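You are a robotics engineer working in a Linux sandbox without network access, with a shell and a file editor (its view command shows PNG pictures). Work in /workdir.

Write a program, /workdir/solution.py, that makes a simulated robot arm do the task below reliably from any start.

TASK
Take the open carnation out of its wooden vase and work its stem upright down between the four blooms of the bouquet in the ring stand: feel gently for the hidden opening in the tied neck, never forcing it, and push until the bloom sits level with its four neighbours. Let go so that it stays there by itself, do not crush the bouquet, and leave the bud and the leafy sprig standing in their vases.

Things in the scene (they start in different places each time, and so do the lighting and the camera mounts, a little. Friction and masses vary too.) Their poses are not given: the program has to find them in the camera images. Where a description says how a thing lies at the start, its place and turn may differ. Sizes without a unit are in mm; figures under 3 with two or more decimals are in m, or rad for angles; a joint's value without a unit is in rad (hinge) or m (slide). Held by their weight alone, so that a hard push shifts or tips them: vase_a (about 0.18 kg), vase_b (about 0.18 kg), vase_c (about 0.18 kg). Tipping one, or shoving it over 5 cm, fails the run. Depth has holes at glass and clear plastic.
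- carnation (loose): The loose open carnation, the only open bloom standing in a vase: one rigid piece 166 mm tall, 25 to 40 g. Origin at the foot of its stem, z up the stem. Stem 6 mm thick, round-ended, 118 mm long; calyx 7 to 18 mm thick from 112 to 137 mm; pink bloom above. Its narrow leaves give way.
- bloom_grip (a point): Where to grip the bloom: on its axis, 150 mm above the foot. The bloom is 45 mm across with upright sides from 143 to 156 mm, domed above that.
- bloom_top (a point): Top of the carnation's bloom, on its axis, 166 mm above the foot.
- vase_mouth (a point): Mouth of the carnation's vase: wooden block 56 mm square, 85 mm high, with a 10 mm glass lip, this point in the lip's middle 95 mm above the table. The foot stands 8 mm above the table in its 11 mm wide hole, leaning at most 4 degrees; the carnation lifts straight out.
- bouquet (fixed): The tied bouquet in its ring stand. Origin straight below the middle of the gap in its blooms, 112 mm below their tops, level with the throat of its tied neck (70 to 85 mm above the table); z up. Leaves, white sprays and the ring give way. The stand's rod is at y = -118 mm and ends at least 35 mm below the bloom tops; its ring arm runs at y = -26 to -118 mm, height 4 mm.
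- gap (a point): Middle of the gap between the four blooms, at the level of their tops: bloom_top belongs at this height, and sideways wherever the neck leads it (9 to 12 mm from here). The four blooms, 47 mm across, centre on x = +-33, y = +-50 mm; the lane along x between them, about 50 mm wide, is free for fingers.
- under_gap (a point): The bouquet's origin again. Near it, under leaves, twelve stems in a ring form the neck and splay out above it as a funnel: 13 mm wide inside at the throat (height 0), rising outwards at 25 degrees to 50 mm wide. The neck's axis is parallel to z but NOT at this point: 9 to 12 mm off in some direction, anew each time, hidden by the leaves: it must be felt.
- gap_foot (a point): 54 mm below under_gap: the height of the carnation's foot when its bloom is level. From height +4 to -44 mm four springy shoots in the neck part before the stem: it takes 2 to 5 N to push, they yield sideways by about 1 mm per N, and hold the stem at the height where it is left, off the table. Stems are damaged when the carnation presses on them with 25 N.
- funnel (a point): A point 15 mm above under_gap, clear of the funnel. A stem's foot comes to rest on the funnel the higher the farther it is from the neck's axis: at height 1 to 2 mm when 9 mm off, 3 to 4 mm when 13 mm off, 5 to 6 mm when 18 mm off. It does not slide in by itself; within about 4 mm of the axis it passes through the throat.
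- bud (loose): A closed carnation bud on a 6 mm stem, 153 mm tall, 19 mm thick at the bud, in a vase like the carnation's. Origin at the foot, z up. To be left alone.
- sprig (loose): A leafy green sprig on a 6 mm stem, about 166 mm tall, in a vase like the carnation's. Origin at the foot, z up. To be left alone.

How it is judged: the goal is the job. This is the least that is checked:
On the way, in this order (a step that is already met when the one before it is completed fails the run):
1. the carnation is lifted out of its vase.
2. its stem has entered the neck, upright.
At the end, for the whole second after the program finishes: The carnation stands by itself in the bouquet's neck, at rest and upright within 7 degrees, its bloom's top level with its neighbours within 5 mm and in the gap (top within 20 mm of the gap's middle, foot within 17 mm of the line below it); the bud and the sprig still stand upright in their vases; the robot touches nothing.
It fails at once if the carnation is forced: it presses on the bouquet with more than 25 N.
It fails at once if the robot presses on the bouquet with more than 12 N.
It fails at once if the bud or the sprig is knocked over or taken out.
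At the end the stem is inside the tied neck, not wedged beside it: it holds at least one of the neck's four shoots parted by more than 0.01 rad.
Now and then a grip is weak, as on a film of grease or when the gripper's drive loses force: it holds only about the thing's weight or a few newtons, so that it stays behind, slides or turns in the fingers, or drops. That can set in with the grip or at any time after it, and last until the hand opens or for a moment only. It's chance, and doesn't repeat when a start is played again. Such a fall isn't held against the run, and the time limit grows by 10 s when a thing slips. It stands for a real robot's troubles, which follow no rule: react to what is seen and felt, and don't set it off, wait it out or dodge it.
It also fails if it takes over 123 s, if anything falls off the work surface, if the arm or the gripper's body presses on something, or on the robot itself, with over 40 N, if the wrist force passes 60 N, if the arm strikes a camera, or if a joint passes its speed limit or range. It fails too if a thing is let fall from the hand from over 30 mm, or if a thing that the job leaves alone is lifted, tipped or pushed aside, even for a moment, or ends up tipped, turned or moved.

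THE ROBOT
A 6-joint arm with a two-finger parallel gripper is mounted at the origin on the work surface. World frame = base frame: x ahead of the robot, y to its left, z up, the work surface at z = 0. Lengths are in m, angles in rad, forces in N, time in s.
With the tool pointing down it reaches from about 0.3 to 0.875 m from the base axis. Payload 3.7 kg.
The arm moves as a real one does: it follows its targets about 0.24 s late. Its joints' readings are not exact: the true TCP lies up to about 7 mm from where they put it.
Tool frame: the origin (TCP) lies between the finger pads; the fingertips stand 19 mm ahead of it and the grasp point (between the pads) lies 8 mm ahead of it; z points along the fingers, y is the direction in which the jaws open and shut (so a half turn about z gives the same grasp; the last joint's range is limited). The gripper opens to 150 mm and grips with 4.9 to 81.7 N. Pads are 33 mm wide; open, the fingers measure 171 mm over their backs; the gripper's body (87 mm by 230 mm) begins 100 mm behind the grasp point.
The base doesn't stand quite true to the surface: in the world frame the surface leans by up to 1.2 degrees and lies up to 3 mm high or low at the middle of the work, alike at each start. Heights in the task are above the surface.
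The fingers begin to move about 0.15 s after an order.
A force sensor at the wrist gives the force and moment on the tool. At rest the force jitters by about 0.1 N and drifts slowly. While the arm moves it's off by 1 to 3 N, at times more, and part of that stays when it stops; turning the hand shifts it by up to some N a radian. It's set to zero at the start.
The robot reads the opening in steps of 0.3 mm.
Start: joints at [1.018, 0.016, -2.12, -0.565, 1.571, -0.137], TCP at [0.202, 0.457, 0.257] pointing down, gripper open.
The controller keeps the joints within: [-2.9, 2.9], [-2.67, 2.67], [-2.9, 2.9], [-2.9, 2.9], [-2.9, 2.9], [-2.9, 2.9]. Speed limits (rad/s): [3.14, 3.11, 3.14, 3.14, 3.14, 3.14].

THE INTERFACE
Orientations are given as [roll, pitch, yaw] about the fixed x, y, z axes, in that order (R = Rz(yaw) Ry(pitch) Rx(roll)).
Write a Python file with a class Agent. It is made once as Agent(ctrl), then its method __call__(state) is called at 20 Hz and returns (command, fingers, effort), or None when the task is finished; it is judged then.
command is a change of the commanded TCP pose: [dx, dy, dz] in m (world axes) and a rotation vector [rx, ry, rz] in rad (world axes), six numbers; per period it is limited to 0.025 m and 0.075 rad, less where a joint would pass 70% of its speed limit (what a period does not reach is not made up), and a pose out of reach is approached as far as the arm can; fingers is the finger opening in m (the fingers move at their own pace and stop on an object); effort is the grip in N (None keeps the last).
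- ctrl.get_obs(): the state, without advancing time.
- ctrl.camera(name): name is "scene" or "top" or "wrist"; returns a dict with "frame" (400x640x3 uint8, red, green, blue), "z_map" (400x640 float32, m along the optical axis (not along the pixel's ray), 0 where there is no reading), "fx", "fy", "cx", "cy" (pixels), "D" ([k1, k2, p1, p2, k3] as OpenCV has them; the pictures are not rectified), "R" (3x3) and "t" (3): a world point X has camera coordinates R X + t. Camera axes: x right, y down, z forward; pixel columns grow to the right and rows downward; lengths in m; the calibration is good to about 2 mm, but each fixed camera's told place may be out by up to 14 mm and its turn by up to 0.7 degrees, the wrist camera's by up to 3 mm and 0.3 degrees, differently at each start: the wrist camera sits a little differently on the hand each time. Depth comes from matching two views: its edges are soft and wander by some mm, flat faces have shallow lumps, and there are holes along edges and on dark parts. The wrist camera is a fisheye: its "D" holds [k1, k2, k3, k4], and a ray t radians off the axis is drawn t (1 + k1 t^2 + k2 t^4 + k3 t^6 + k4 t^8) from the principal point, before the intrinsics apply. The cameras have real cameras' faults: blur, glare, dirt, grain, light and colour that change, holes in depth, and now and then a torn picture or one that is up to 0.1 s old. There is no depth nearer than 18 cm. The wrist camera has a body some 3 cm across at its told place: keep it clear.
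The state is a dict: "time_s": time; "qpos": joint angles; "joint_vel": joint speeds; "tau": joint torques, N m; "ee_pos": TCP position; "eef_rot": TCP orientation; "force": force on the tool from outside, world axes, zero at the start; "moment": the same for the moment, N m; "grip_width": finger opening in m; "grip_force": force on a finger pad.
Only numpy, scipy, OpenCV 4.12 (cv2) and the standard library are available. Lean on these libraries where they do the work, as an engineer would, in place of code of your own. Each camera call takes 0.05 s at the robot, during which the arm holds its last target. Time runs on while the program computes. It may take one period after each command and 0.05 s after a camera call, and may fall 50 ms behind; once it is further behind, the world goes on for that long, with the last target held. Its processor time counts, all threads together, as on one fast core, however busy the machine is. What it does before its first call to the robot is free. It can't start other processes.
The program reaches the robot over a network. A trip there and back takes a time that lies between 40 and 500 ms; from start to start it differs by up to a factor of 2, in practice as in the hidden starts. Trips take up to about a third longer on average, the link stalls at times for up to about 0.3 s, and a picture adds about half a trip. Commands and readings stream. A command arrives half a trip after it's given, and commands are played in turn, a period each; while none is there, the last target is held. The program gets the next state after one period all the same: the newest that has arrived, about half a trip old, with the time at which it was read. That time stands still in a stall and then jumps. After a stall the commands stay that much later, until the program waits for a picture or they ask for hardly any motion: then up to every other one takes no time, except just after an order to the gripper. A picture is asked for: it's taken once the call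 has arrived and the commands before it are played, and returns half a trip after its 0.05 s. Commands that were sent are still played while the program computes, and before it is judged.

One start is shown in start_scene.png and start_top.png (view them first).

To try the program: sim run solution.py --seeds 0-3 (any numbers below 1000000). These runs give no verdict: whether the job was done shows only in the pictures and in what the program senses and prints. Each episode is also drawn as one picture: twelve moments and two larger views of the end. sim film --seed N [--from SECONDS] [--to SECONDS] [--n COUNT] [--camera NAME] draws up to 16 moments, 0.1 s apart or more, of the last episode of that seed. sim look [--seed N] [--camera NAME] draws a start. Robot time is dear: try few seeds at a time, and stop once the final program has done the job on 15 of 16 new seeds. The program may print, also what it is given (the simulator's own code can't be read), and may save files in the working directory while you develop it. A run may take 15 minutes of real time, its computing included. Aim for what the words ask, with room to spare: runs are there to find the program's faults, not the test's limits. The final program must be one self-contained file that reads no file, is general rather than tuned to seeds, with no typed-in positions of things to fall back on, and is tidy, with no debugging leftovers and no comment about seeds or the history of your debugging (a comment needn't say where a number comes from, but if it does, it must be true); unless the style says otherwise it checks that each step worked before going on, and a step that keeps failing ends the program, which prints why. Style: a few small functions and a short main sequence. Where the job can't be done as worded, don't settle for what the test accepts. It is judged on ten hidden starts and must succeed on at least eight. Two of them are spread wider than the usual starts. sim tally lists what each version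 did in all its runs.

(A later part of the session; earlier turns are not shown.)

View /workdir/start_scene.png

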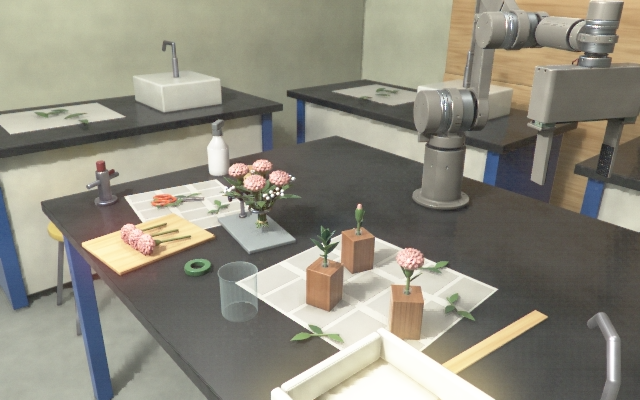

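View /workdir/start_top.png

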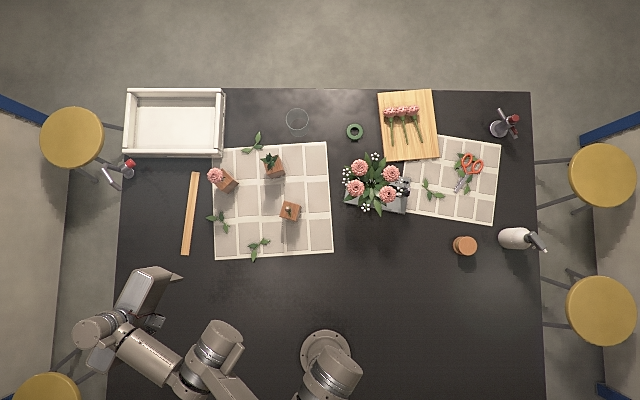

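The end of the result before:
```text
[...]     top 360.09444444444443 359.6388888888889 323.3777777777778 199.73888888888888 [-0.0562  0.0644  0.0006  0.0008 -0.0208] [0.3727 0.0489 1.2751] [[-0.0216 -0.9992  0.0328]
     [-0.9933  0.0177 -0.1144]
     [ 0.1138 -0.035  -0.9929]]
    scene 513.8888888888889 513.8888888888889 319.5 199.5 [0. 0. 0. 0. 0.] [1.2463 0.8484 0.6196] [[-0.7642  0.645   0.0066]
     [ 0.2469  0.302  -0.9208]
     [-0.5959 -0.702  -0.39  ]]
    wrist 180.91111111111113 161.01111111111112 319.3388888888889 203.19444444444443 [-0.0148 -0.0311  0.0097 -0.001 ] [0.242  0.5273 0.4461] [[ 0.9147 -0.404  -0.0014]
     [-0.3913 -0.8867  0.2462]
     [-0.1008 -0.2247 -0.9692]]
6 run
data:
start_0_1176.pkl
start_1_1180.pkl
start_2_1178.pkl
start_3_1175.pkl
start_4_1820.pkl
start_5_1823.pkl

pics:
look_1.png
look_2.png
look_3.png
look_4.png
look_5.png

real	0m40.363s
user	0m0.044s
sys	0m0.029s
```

```bash
cd /workdir; cat > dev/v1.py <<'E'
import pickle,glob,numpy as np,cv2
def cloud(c,fish=False):
    K=np.array([[c['fx'],0,c['cx']],[0,c['fy'],c['cy']],[0,0,1]])
    u,v=np.meshgrid(np.arange(640.),np.arange(400.))
    p=np.stack([u,v],-1).reshape(-1,1,2)
    n=(cv2.fisheye.undistortPoints(p,K,np.array(c['D'])) if fish else cv2.undistortPoints(p,K,np.array(c['D']))).reshape(400,640,2)
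    X=np.dstack([n,np.ones((400,640))])*c['z_map'][...,None]
    return (X-c['t'])@c['R']
def hm(c,fish=False,lo=-0.02,hi=0.22):
    P=cloud(c,fish); h=cv2.applyColorMap(np.clip((P[...,2]-lo)/(hi-lo)*255,0,255).astype('u1'),cv2.COLORMAP_TURBO); h[c['z_map']==0]=0; return h
if __name__=='__main__':
  rows=[]
  for f in sorted(glob.glob('data/start*'))[:4]:
    d=pickle.load(open(f,'rb')); c=d['top']
    a=c['frame'][110:260,190:470,::-1]; b=hm(c)[110:260,190:470]
    rows.append(cv2.resize(np.hstack([a,b]),None,fx=2.5,fy=2.5,interpolation=cv2.INTER_NEAREST))
  cv2.imwrite('pics/a.png',np.vstack(rows))
  rows=[]
  for f in sorted(glob.glob('data/start*'))[:3]:
    d=pickle.load(open(f,'rb')); c=d['scene']
    a=c['frame'][120:350,180:460,::-1]; b=hm(c)[120:350,180:460]
    rows.append(cv2.resize(np.hstack([a,b]),None,fx=2.5,fy=2.5,interpolation=cv2.INTER_NEAREST))
  cv2.imwrite('pics/b.png',np.vstack(rows))
E
python3 dev/v1.py
```

View /workdir/pics/a.png

View /workdir/pics/b.png

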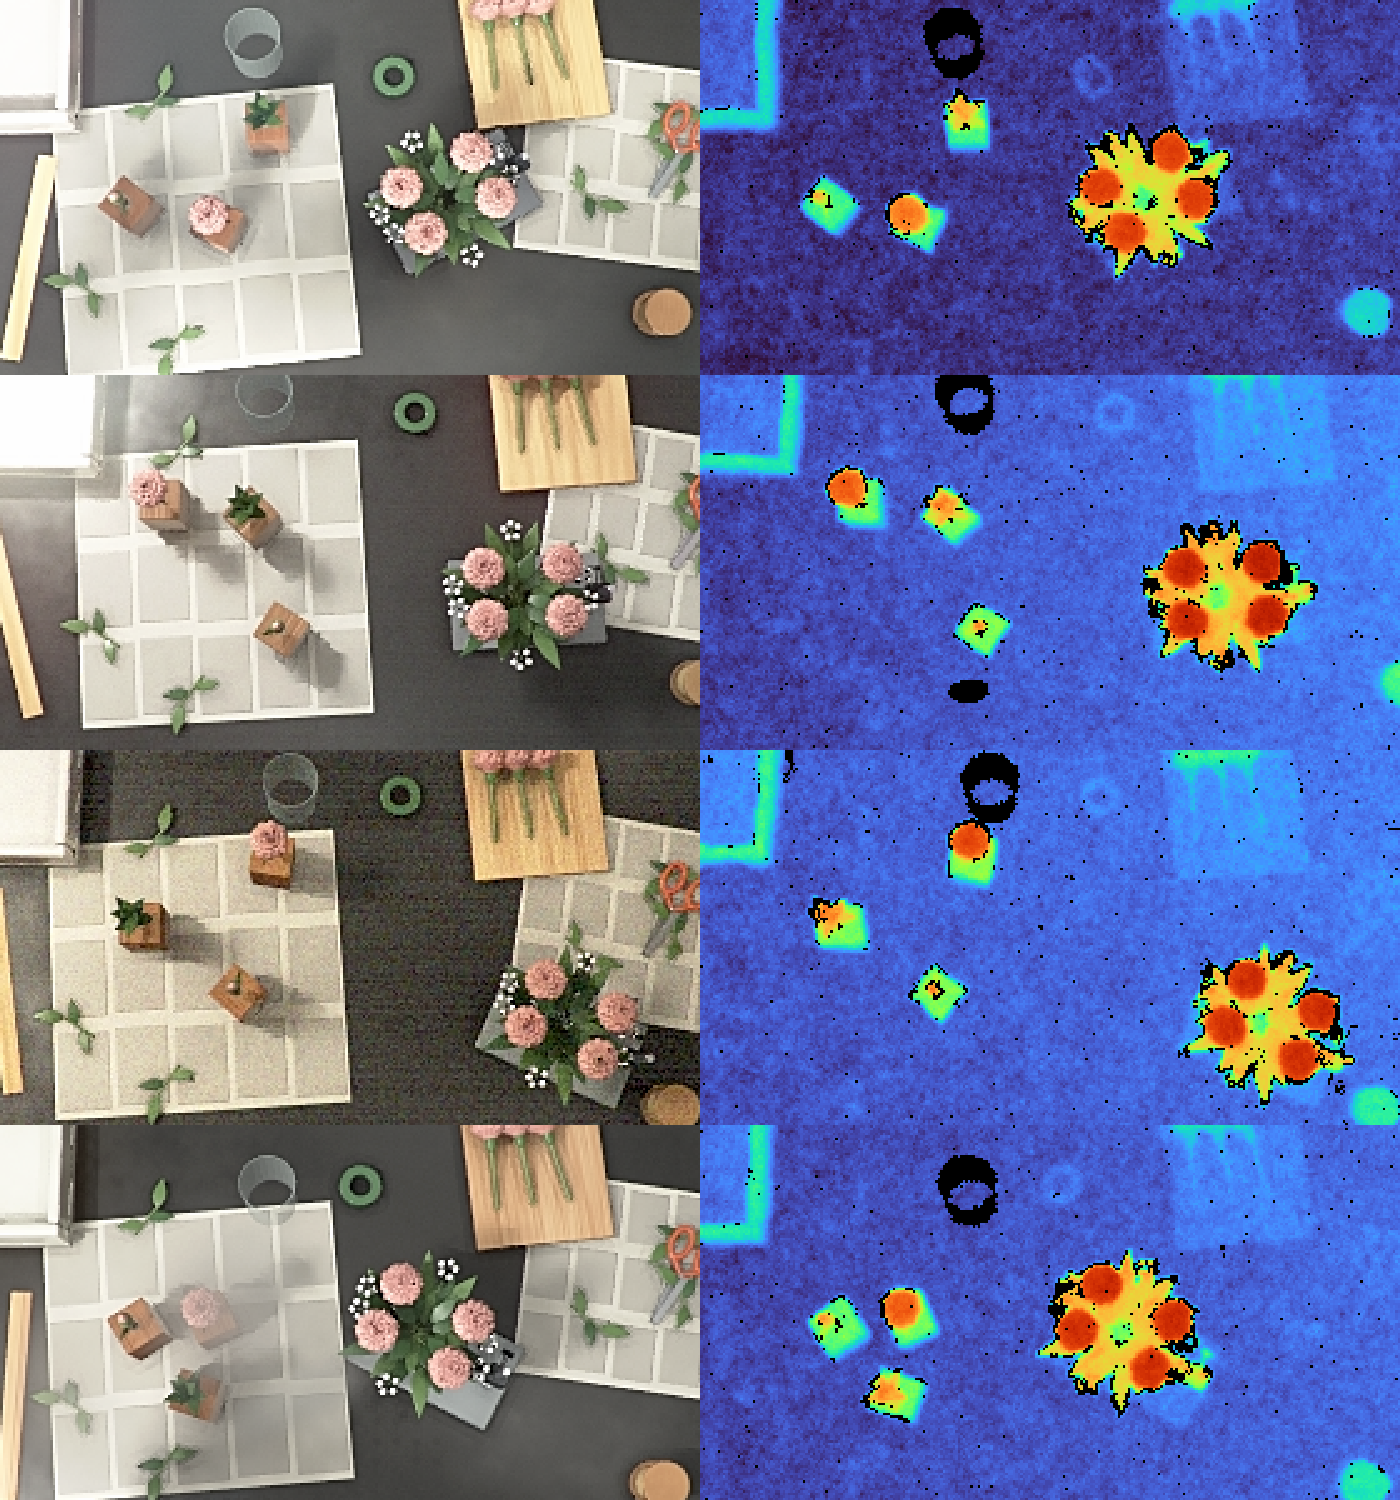

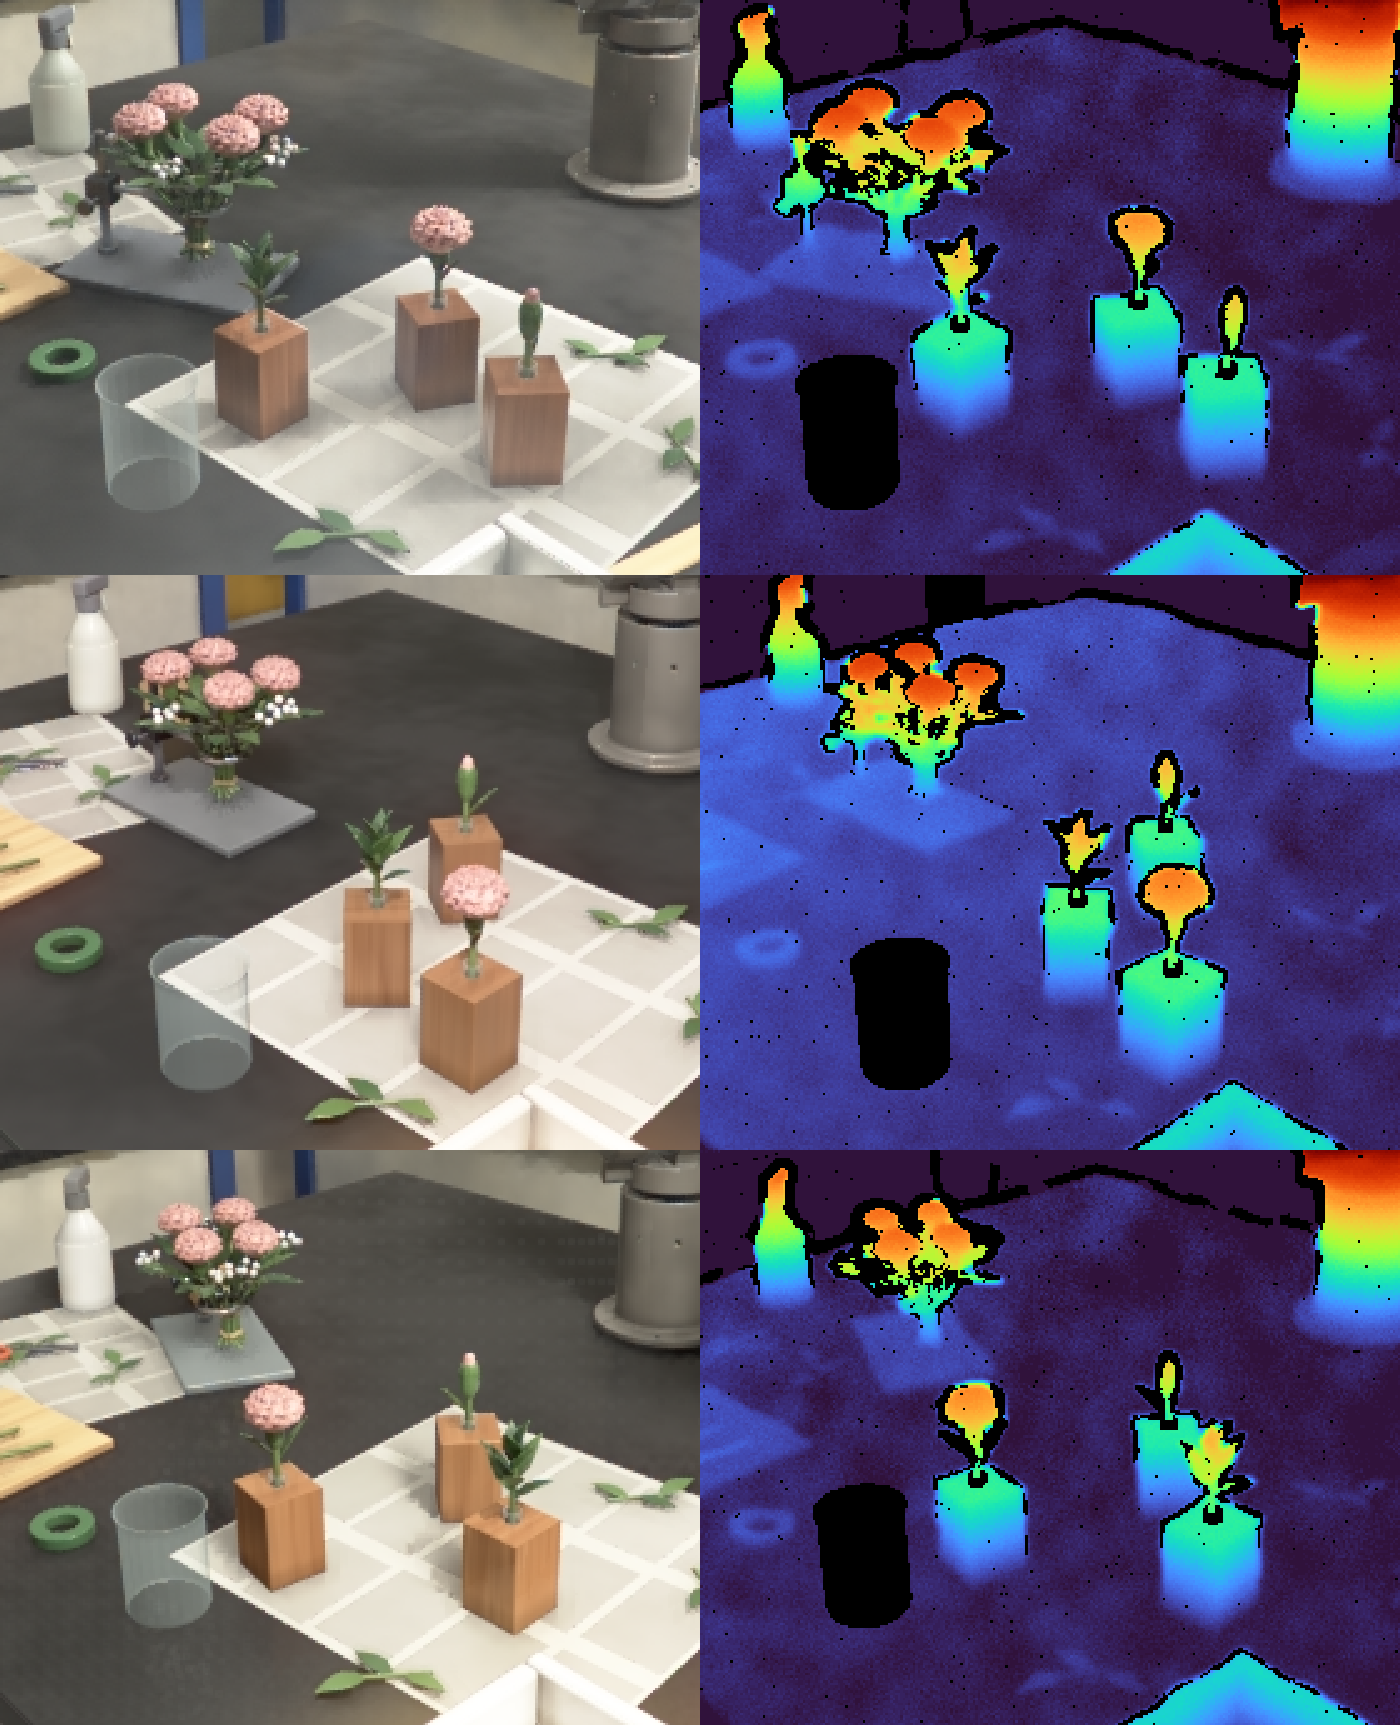

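```bash
cd /workdir; cat > dev/ex1.py <<'E'
import pickle, os, itertools, numpy as np, cv2
from scipy.spatial.transform import Rotation as Rot
from scipy import ndimage
np.set_printoptions(precision=4,suppress=True)
def cloud(c,fish=False):
    K=np.array([[c['fx'],0,c['cx']],[0,c['fy'],c['cy']],[0,0,1]])
    v,u=np.nonzero(c['z_map']>0)
    p=np.stack([u,v],-1).reshape(-1,1,2).astype(float)
    n=(cv2.fisheye.undistortPoints(p,K,np.array(c['D'])) if fish else cv2.undistortPoints(p,K,np.array(c['D']))).reshape(-1,2)
    X=np.c_[n,np.ones(len(n))]*c['z_map'][v,u][:,None]
    P=np.full((400,640,3),np.nan); P[v,u]=(X-c['t'])@c['R']; return P
def blooms(c,fish=False):
    P=cloud(c,fish); f=cv2.GaussianBlur(c['frame'].astype('f4'),(0,0),1)
    pink=(f[...,0]-f[...,1])/(f[...,0]+f[...,1]+10)>0.05
    m=pink&(P[...,2]>0.125)&(P[...,2]<0.23)&(P[...,0]>0.25)&(P[...,0]<0.9)&(abs(P[...,1])<0.5)
    m=ndimage.binary_opening(m,np.ones((3,3)))
    L,n=ndimage.label(m); out=[]
    for i in range(1,n+1):
        p=P[L==i]; ext=p[:,:2].std(0)*4
        if 0.03<ext.min() and ext.max()<0.06: out.append(np.r_[p[:,:2].mean(0),np.percentile(p[:,2],90)])
    return np.array(out)
def rect(B):
    best=None
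    for idx in itertools.combinations(range(len(B)),4):
        q=B[list(idx)]; d=sorted((np.linalg.norm(a[:2]-b[:2]),tuple(a[:2]-b[:2])) for a,b in itertools.combinations(q,2))
        e=np.abs(np.array([x[0] for x in d])-[.066,.066,.1,.1,.12,.12]).max()
        if best is None or e<best[0]:
            z=sum(complex(*x[1])**2*s for x,s in zip(d,(1,1,-1,-1)))
            best=(e,q.mean(0),np.angle(z)/2,idx)
    return best
def down(yaw): return Rot.from_euler('xyz',[np.pi,0,yaw])
class Agent:
    def __init__(s,ctrl):
        s.c=ctrl; s.g=s.main(); s.log=[]; s.pics=[]; s.w=0.08; s.e=40; s.p=None; s.tag=''
    def __call__(s,st):
        s.st=st
        if s.p is None: s.p=st['ee_pos'].copy(); s.R=Rot.from_euler('xyz',st['eef_rot'])
        try: r=next(s.g)
        except StopIteration:
            pickle.dump((s.log,s.pics),open(f'/workdir/data/ex_{len(os.listdir("/workdir/data"))}.pkl','wb')); return None
        s.log.append(dict(st,cmd=s.p.copy(),tag=s.tag))
        return r,s.w,s.e
    def pic(s,n,tag):
        c=s.c.camera(n); s.pics.append((tag,n,c,s.st)); return c
    def step(s,p,R):
        r=np.r_[p-s.p,(R*s.R.inv()).as_rotvec()]; s.p=p; s.R=R; return r
    def wait(s,t):
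        for _ in range(int(t*20)): yield np.zeros(6)
    def move(s,p,R=None,v=0.25,wait=1.0):
        p=np.array(p,float); R=R or s.R; p0,R0=s.p,s.R; rv=(R*R0.inv()).as_rotvec()
        n=int(max(np.linalg.norm(p-p0)/v,np.linalg.norm(rv)/0.9,0.3)*20*1.5)
        for i in range(1,n+1):
            a=i/n; a=a*a*(3-2*a)
            yield s.step(p0+a*(p-p0),Rot.from_rotvec(a*rv)*R0)
        yield from s.wait(wait)
    def main(s):
        B=blooms(s.pic('top','start')); e,gap,ang,idx=rect(B); car=[b for i,b in enumerate(B) if i not in idx][0]
        print(B,e,gap,ang,car)
        yaw=ang+np.pi/2
        yaw=(yaw)%np.pi
        if yaw>1.9: yaw-=np.pi
        yield from s.move(s.p+[0,0,0.03],wait=0)
        s.tag='tobouq'
        yield from s.move(gap+[0,0,0.07],down(yaw))
        print('err',s.st['ee_pos']-s.p)
        W=blooms(s.pic('wrist','bouq'),True); print(W)
        e,gap,ang,idx=rect(W); print(e,gap,ang)
        yield from s.move(gap+[0,0,0.04]-down(yaw).apply([0.06,0,0])*np.sign(1))
        W=blooms(s.pic('wrist','bouq2'),True); print(W)
        yield from s.move(gap+[0,0,0.04]+down(yaw).apply([0.06,0,0]))
        W=blooms(s.pic('wrist','bouq3'),True); print(W)
        s.tag='tocar'
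        yield from s.move(car+[0,0,0.07],down(yaw))
        W=blooms(s.pic('wrist','car'),True); print(W)
        car=W[np.argmin(np.linalg.norm(W-car,axis=1))]
        yield from s.move(car+[0,0,0.03])
        W=blooms(s.pic('wrist','car2'),True); print(W)
        yield from s.move(car+[0,0,-0.008],v=0.08)
        s.pic('wrist','pregrip');s.pic('scene','pregrip')
        s.tag='grip'; s.w=0.0
        yield from s.wait(2)
        s.pic('wrist','grip')
        s.tag='lift'
        yield from s.move(s.p+[0,0,0.11],v=0.08)
        yield from s.move(s.p+[0,0,0.10])
        s.pic('wrist','held');s.pic('scene','held')
        s.tag='carry'
        yield from s.move([gap[0],gap[1],s.p[2]])
        s.pic('wrist','over');s.pic('scene','over')
        z0=gap[2]-0.112+0.158
        for k,off in enumerate([(0,0),(0.008,0),(-0.004,0.007),(-0.004,-0.007)]):
            s.tag='app'
            yield from s.move([gap[0]+off[0],gap[1]+off[1],z0+0.012],v=0.08,wait=1.2)
            f0=s.st['force'].copy(); s.tag=f'probe{k}'
            while s.p[2]>z0-0.012 and s.st['force'][2]-f0[2]<3:
                yield s.step(s.p-[0,0,0.002/20],s.R)
            yield from s.wait(1.2)
            print(k,s.p[2]-z0,s.st['force']-f0)
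            if k==0: s.pic('wrist','touch');s.pic('scene','touch')
            s.tag='up'
            yield from s.move([s.p[0],s.p[1],z0+0.012],v=0.05,wait=0)
E
sim run dev/ex1.py --seeds 0; ls data pics
```

```text
seed 0: ran (76.03 s)
  peaks (forces smoothed over 0.04 s; joint_speed as a share of its limit): {'wrist_N': 8.83, 'joint_speed': 0.2}
  printed:
    [[ 0.5938 -0.0775  0.1949]
     [ 0.5705  0.1711  0.1732]
     [ 0.5488 -0.1623  0.1944]
     [ 0.5394 -0.0469  0.1918]
     [ 0.4921 -0.1331  0.1924]] 0.004253069157302863 [ 0.5435 -0.105   0.1934] -0.4948754724242153 [0.5705 0.1711 0.1732]
    err [-0.0001  0.0007  0.0005]
    [[ 0.56    0.168   0.1694]
     [ 0.5878 -0.072   0.1888]
     [ 0.5323 -0.044   0.1888]
     [ 0.5352 -0.15    0.1893]
     [ 0.4905 -0.1301  0.1896]]
    0.017043431357679294 [ 0.5365 -0.099   0.1891] -0.5026451514967744
    [[ 0.5591  0.1662  0.1692]
     [ 0.5863 -0.0744  0.1891]
     [ 0.5319 -0.0473  0.1891]
     [ 0.5424 -0.1549  0.1903]
     [ 0.4882 -0.1306  0.1901]]
    [[ 0.5619  0.1685  0.1688]
     [ 0.5843 -0.0628  0.1883]
     [ 0.5358 -0.0421  0.1892]]
    [[0.5626 0.1772 0.1673]]
    [[0.5625 0.1761 0.1675]]
    0 0.0007000000000012552 [-0.0604 -0.2906  8.5194]
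    1 -0.0015999999999984915 [-0.1963  1.5383  0.9319]
    2 -0.0007999999999985796 [ 2.6198 -0.3812  6.9267]
    3 0.002000000000001112 [ 3.497  -0.093   6.6505]
seed 0 drawn, picture: /workdir/pics/film_7_0.png
1 run
data:
ex_6.pkl
start_0_1176.pkl
start_1_1180.pkl
start_2_1178.pkl
start_3_1175.pkl
start_4_1820.pkl
start_5_1823.pkl

pics:
a.png
b.png
film_7_0.png
look_1.png
look_2.png
look_3.png
look_4.png
look_5.png
```

```bash
cd /workdir; python3 -c "import matplotlib; print(matplotlib.__version__)"; cat > dev/plot.py <<'E'
import pickle,sys,numpy as np,cv2
def plot(t,series,name,W=1500,h=170,marks=()):
    img=np.full((h*len(series),W,3),255,'u1'); cols=[(0,0,220),(0,150,0),(220,0,0),(0,0,0)]
    X=lambda x:(60+(np.asarray(x)-t[0])/(t[-1]-t[0])*(W-70))
    for k,(lab,Y) in enumerate(series):
        Y=np.asarray(Y,float).reshape(len(t),-1); lo,hi=np.nanmin(Y),np.nanmax(Y)+1e-9
        for g in np.linspace(lo,hi,5):
            y=int(k*h+h-12-(g-lo)/(hi-lo)*(h-24)); cv2.line(img,(60,y),(W,y),(225,)*3); cv2.putText(img,f'{g:.2f}',(0,y+4),0,.4,(0,0,0))
        for x in np.arange(np.ceil(t[0]),t[-1],max(1,int((t[-1]-t[0])/25))):
            cv2.line(img,(int(X(x)),k*h),(int(X(x)),k*h+h),(225,)*3); cv2.putText(img,f'{x:.0f}',(int(X(x)),k*h+h-1),0,.35,(0,0,0))
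        for j in range(Y.shape[1]):
            cv2.polylines(img,[np.c_[X(t),k*h+h-12-(Y[:,j]-lo)/(hi-lo)*(h-24)].astype('i4')],False,cols[j%4],1,cv2.LINE_AA)
        cv2.putText(img,lab,(70,k*h+14),0,.5,(0,0,0))
    cv2.imwrite(name,img)
def show(f,t0,t1,name):
    log=pickle.load(open(f,'rb'))[0]; log=[l for l in log if t0<=l['time_s']<=t1]
    g=lambda k:np.array([l[k] for l in log]); t=g('time_s')
    p=g('ee_pos');c=g('cmd')
    plot(t,[('z,cmd',np.c_[p[:,2],c[:,2]]*1e3),('xy',np.c_[p[:,:2]-p[-1,:2],c[:,:2]-p[-1,:2]]*1e3),('F',g('force')),('M',g('moment')),('w',g('grip_width')*1e3),('gf',g('grip_force'))],name)
if __name__=='__main__': show(sys.argv[1],float(sys.argv[2]),float(sys.argv[3]),sys.argv[4])
E
python3 dev/plot.py data/ex_6.pkl 0 44 pics/a.png; python3 dev/plot.py data/ex_6.pkl 42 80 pics/b.png
cat > dev/v2.py <<'E'
import pickle,sys,numpy as np,cv2
sys.path.insert(0,'dev')
from v1 import hm
log,pics=pickle.load(open(sys.argv[1],'rb'))
T=[]
for tag,n,c,st in pics:
    if n=='wrist':
        a=c['frame'][120:300,230:410,::-1]; b=hm(c,True,0.05,0.22)[120:300,230:410]
        x=cv2.resize(np.hstack([a,b]),None,fx=2,fy=2,interpolation=cv2.INTER_CUBIC); cv2.putText(x,tag,(5,15),0,.6,(255,255,255)); T.append(x)
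if len(T)%2: T.append(T[0]*0)
cv2.imwrite('pics/c.png',np.vstack([np.hstack(T[i:i+2]) for i in range(0,len(T),2)]))
T=[c['frame'][...,::-1] for tag,n,c,st in pics if n=='scene']
if len(T)%2: T.append(T[0]*0)
cv2.imwrite('pics/d.png',np.vstack([np.hstack(T[i:i+2]) for i in range(0,len(T),2)]))
E
python3 dev/v2.py data/ex_6.pkl
```

View /workdir/pics/a.png

View /workdir/pics/b.png

View /workdir/pics/c.png

View /workdir/pics/d.png

```text
Traceback (most recent call last):
  File "<string>", line 1, in <module>
    import matplotlib; print(matplotlib.__version__)
    ^^^^^^^^^^^^^^^^^
ModuleNotFoundError: No module named 'matplotlib'
```

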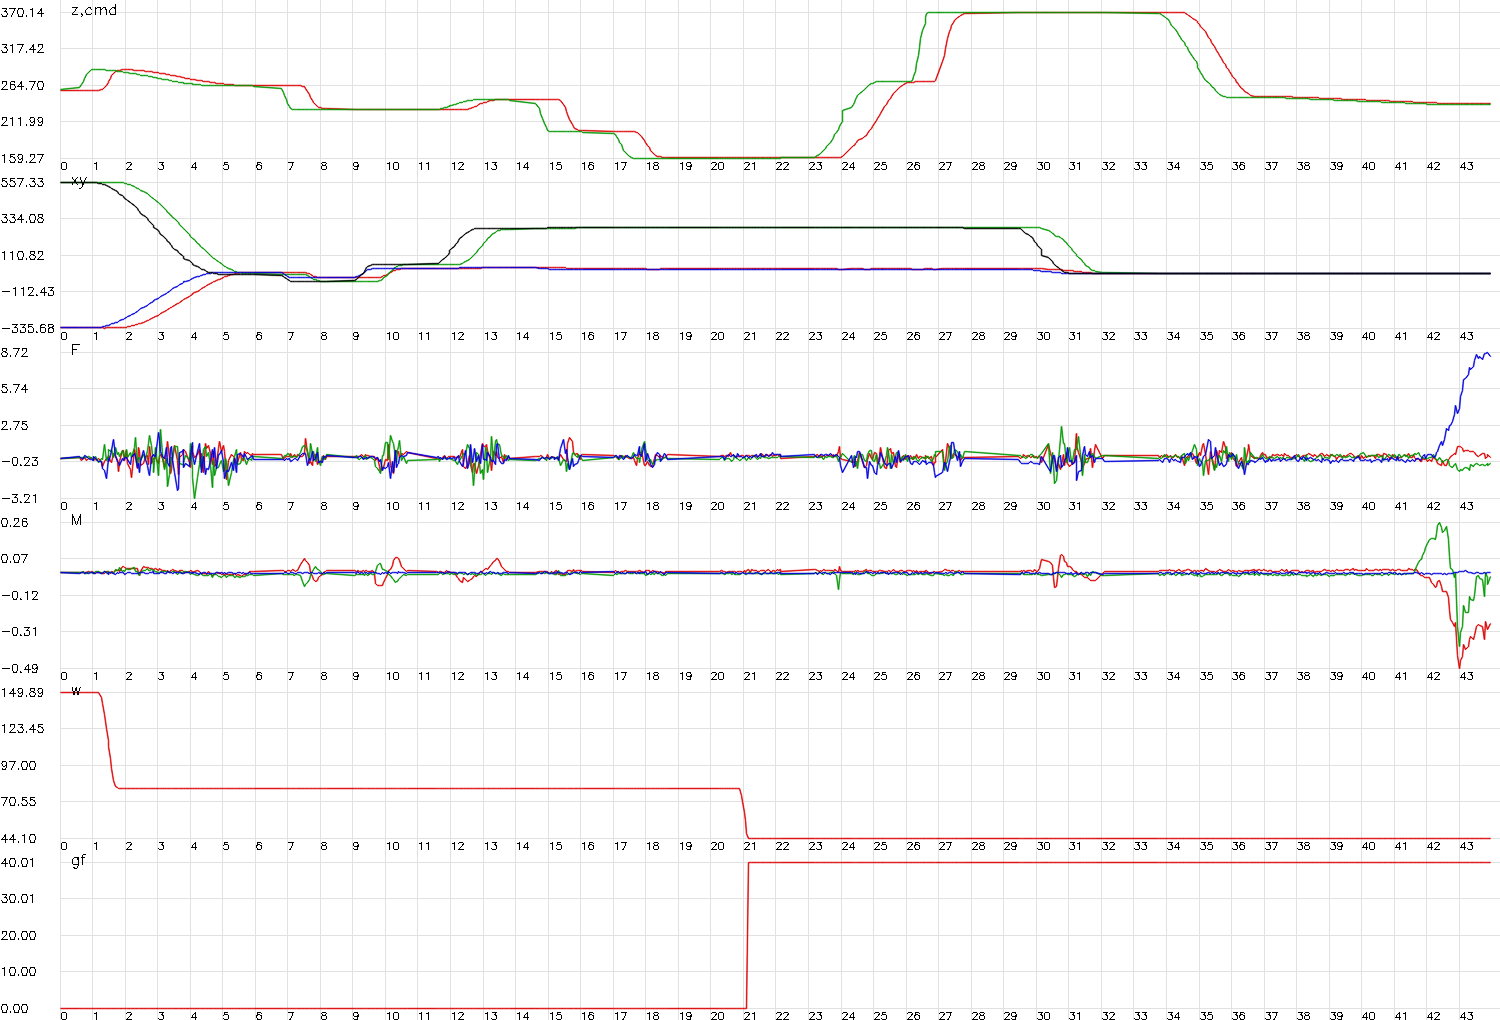

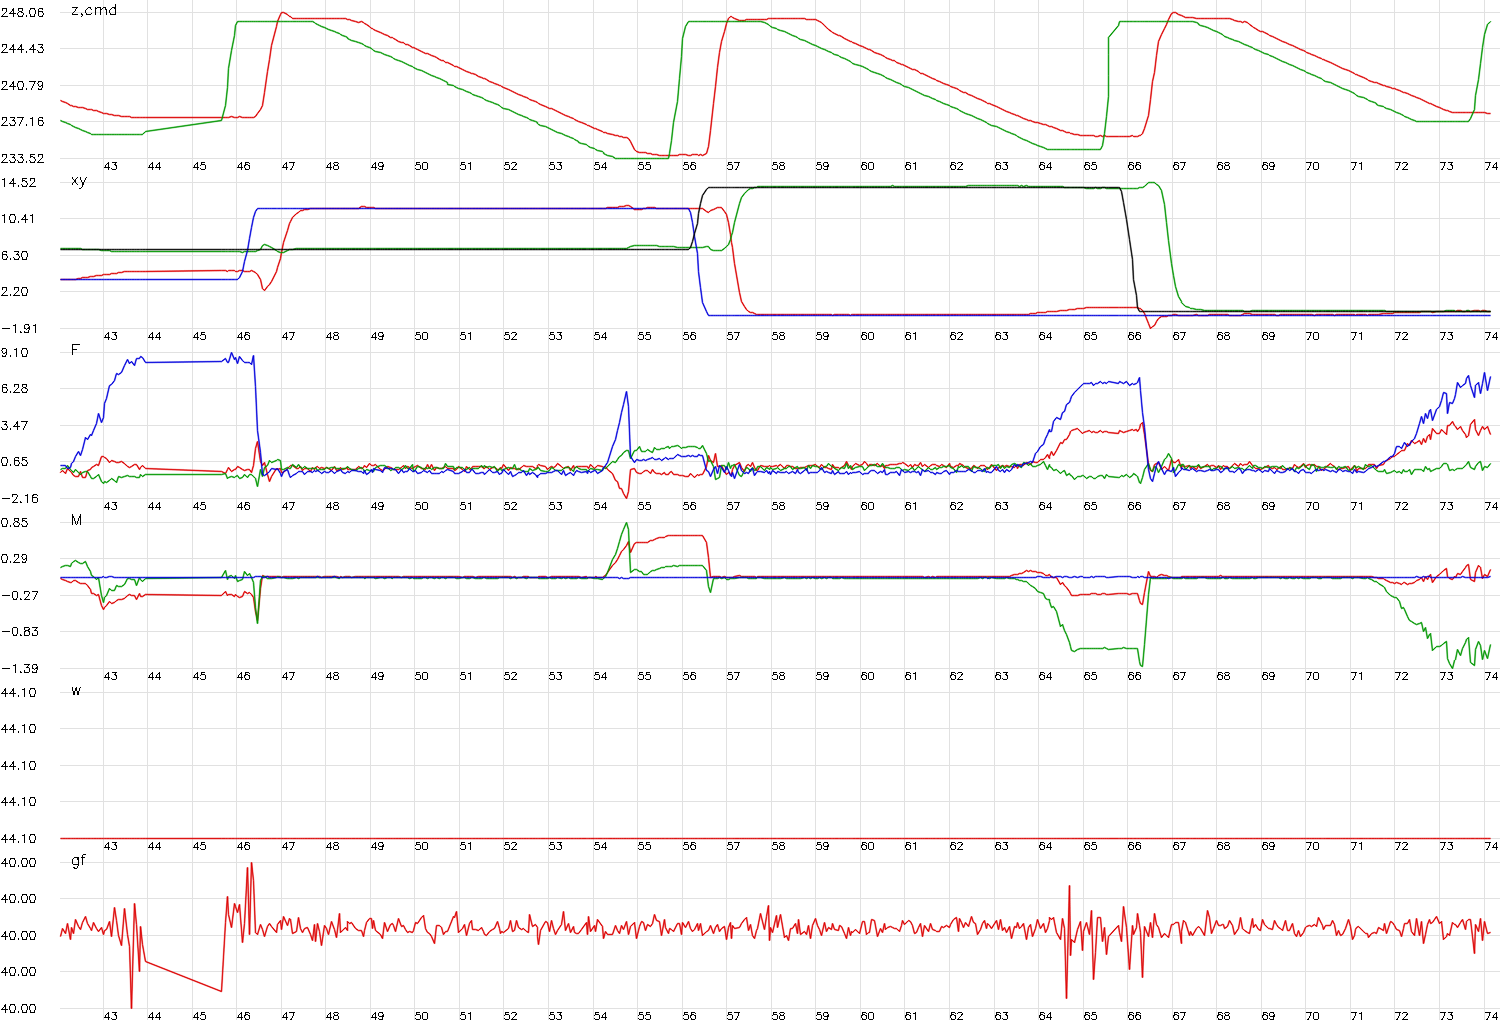

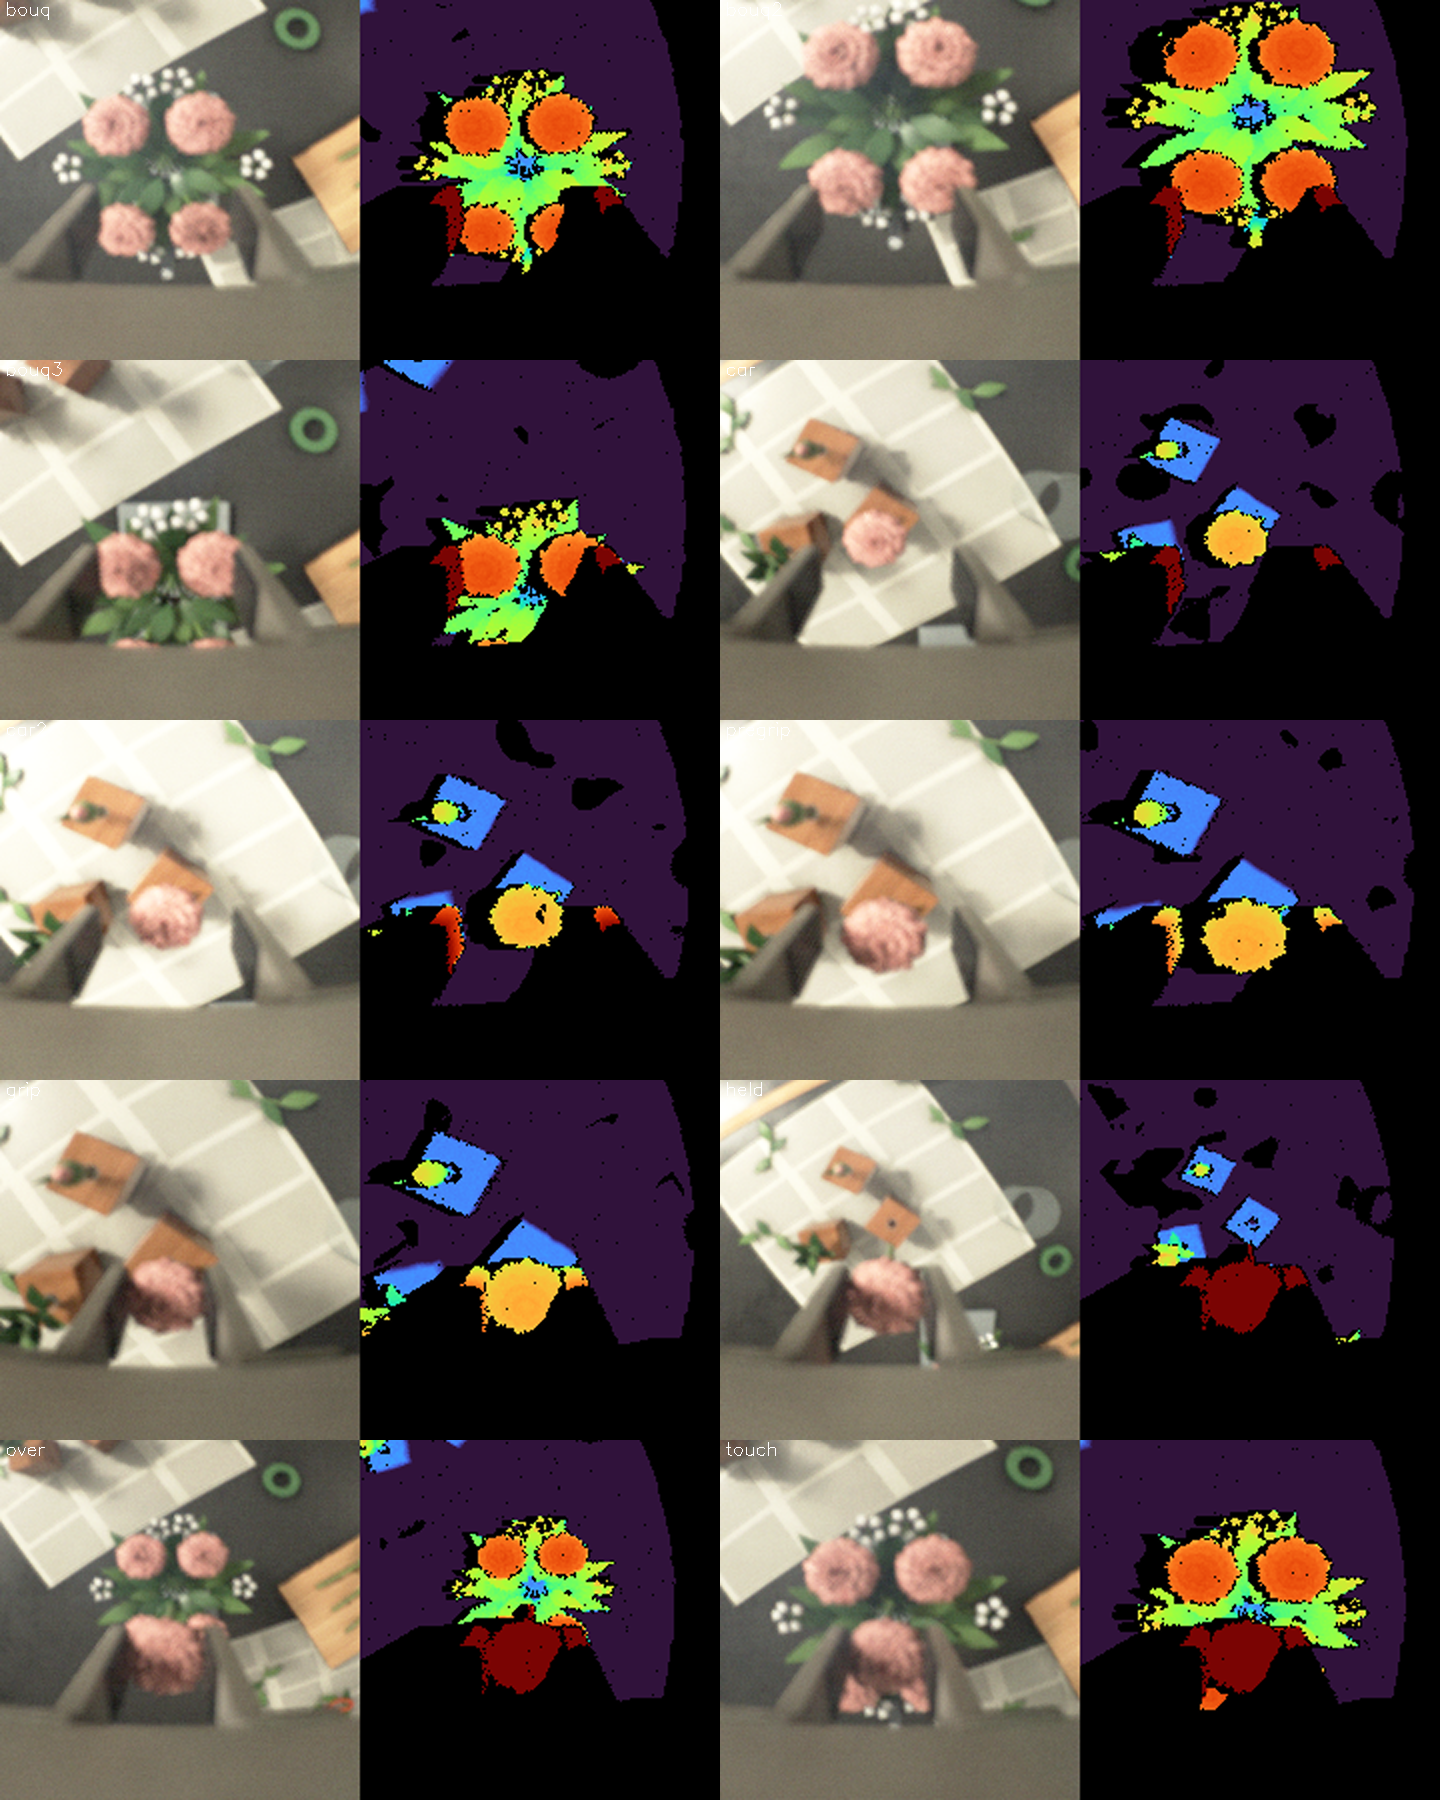

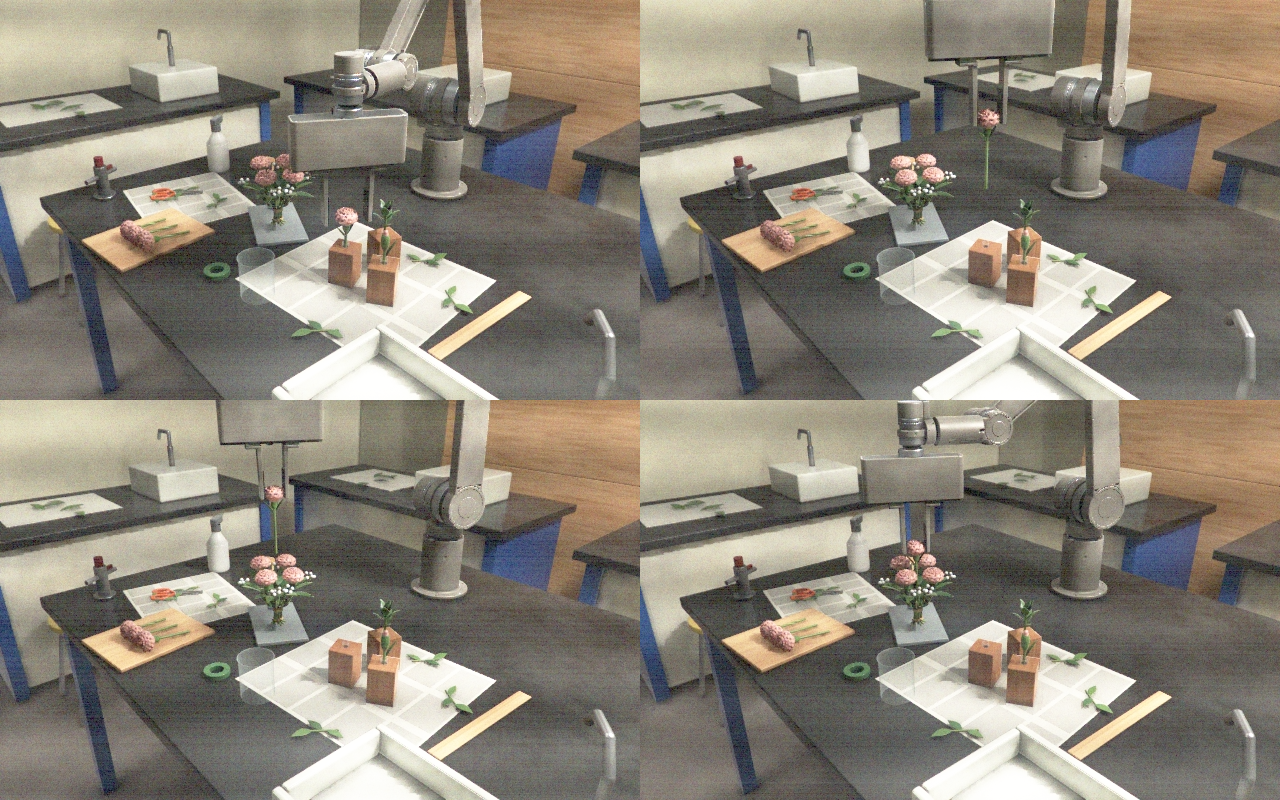

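```bash
cd /workdir; cat > dev/v3.py <<'E'
import pickle,sys,numpy as np,cv2
sys.path.insert(0,'dev')
from ex1 import *
log,pics=pickle.load(open(sys.argv[1],'rb'))
np.set_printoptions(precision=1,suppress=True,linewidth=200)
T=[]
for tag,n,c,st in pics:
    if tag not in('held','over'): continue
    P=cloud(c,n=='wrist'); R=Rot.from_euler('xyz',st['eef_rot']).as_matrix()
    Q=(P-st['ee_pos'])@R*1e3
    m=(np.hypot(Q[...,0],Q[...,1])<25)&(Q[...,2]>25)&(Q[...,2]<175)
    print(tag,n,m.sum())
    for z in range(25,175,10):
        k=m&(Q[...,2]>=z)&(Q[...,2]<z+10)
        if k.any(): print(z,k.sum(),np.median(Q[k],0),Q[k].std(0))
    v,u=np.nonzero(m); cu,cv=int(u.mean()),int(v.mean()); r=25 if n=='wrist' else 60
    a=c['frame'][cv-r:cv+r,cu-r:cu+r,::-1]; h=cv2.applyColorMap(np.clip(np.nan_to_num(Q[...,2])/300*255,0,255).astype('u1'),cv2.COLORMAP_TURBO); h[c['z_map']==0]=0
    if n=='scene':
        h=cv2.applyColorMap(np.clip((c['z_map']-np.median(c['z_map'][m])+.1)/.4*255,0,255).astype('u1'),cv2.COLORMAP_TURBO); h[c['z_map']==0]=0
    T.append(cv2.resize(np.vstack([a,h[cv-r:cv+r,cu-r:cu+r]]),(380,760),interpolation=cv2.INTER_NEAREST))
cv2.imwrite('pics/a.png',np.hstack(T))
# bloom profile
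for tag,n,c,st in pics:
  if tag in('bouq2','car','pregrip') and n=='wrist':
    P=cloud(c,True); B=blooms(c,True)
    for b in B:
        d=np.hypot(P[...,0]-b[0],P[...,1]-b[1]); print(tag,b*1e3,np.array([np.median(P[...,2][(d>=r)&(d<r+.003)&(P[...,2]>b[2]-.03)]-b[2]) for r in np.arange(0,.026,.003)])*1e3)
E
python3 dev/v3.py data/ex_6.pkl 2>&1
```

View /workdir/pics/a.png

```text
held wrist 17
45 1 [ 8.4  3.4 49.1] [0. 0. 0.]
75 1 [ 1.4  1.3 78.5] [0. 0. 0.]
85 3 [-3.4  2.5 94.7] [4.2 7.5 4.3]
95 1 [-1.9  0.8 96.7] [0. 0. 0.]
105 3 [ -2.8   0.4 112.7] [0.2 0.8 3. ]
115 2 [ -4.7   0.3 117.3] [2.7 1.8 1.3]
125 3 [ -3.6  -0.1 132.7] [1.5 0.8 2.8]
135 2 [ -2.6  -1.1 137.4] [0.  0.9 0.1]
145 1 [ -3.6  -2.5 150.4] [0. 0. 0.]
held scene 12
25 11 [-13.3  -1.8  29.5] [5.2 3.  2.8]
35 1 [-19.9  -1.5  36.7] [0. 0. 0.]
over wrist 18
25 2 [ 8.  22.2 25.7] [0.6 1.3 0.5]
85 2 [-1.9  1.8 90.6] [1.7 1.5 2.7]
95 1 [-2.7  1.6 96.5] [0. 0. 0.]
105 4 [ -3.5   0.4 110.2] [0.1 0.8 3.7]
115 1 [ -4.3   0.9 124.3] [0. 0. 0.]
125 2 [ -4.3  -0.2 132.2] [0.3 1.  1.3]
135 2 [ -8.3   1.5 139.5] [3.4 1.  3.7]
145 1 [ -5.6  -1.5 145.8] [0. 0. 0.]
155 3 [-12.5   2.  159.2] [2.5 0.1 3.2]
over scene 84
25 21 [-10.4  -9.5  29.4] [4.6 3.8 3.2]
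35 6 [-11.8  -9.3  41.5] [4.1 1.7 2.5]
45 9 [-8.7 -5.2 50.7] [3.4 1.3 2.6]
55 12 [-9.6 -3.9 60. ] [1.1 1.9 2.7]
65 11 [-9.1 -4.4 70.6] [2.3 1.5 3.3]
75 8 [-9.  -4.4 81.8] [2.5 1.2 2.3]
85 6 [-11.5  -4.7  91. ] [2.8 1.1 1.9]
95 9 [-12.1  -5.2  98.9] [3.6 1.6 2.9]
105 2 [-19.3  -7.1 108.5] [3.9 1.8 1.3]
bouq2 [559.1 166.2 169.2] [ 1.  -0.  -2.2 -6.  -6.5 -8.4 -6.  -7.  -5.5]
bouq2 [586.3 -74.4 189.1] [  0.1  -0.3  -0.3  -0.5  -2.2  -3.2  -5.6  -7.9 -12.1]
bouq2 [531.9 -47.3 189.1] [  0.9  -0.2  -0.3  -1.2  -2.5  -3.7  -6.4  -7.9 -10.1]
bouq2 [ 542.4 -154.9  190.3] [ 0.4 -0.  -1.  -0.9 -3.  -5.9 -6.7 -8.  -8.6]
bouq2 [ 488.2 -130.6  190.1] [ 0.3 -0.4 -0.5 -1.  -1.6 -3.7 -6.1 -7.6 -8.9]
car [562.6 177.2 167.3] [-0.4  0.1 -0.3 -0.9 -2.6 -4.6 -6.7 -8.5 -9.6]
pregrip [563.7 178.1 167.4] [ 0.5 -0.4 -0.7 -1.1 -3.6 -4.8 -8.4 -7.  -8.5]
```

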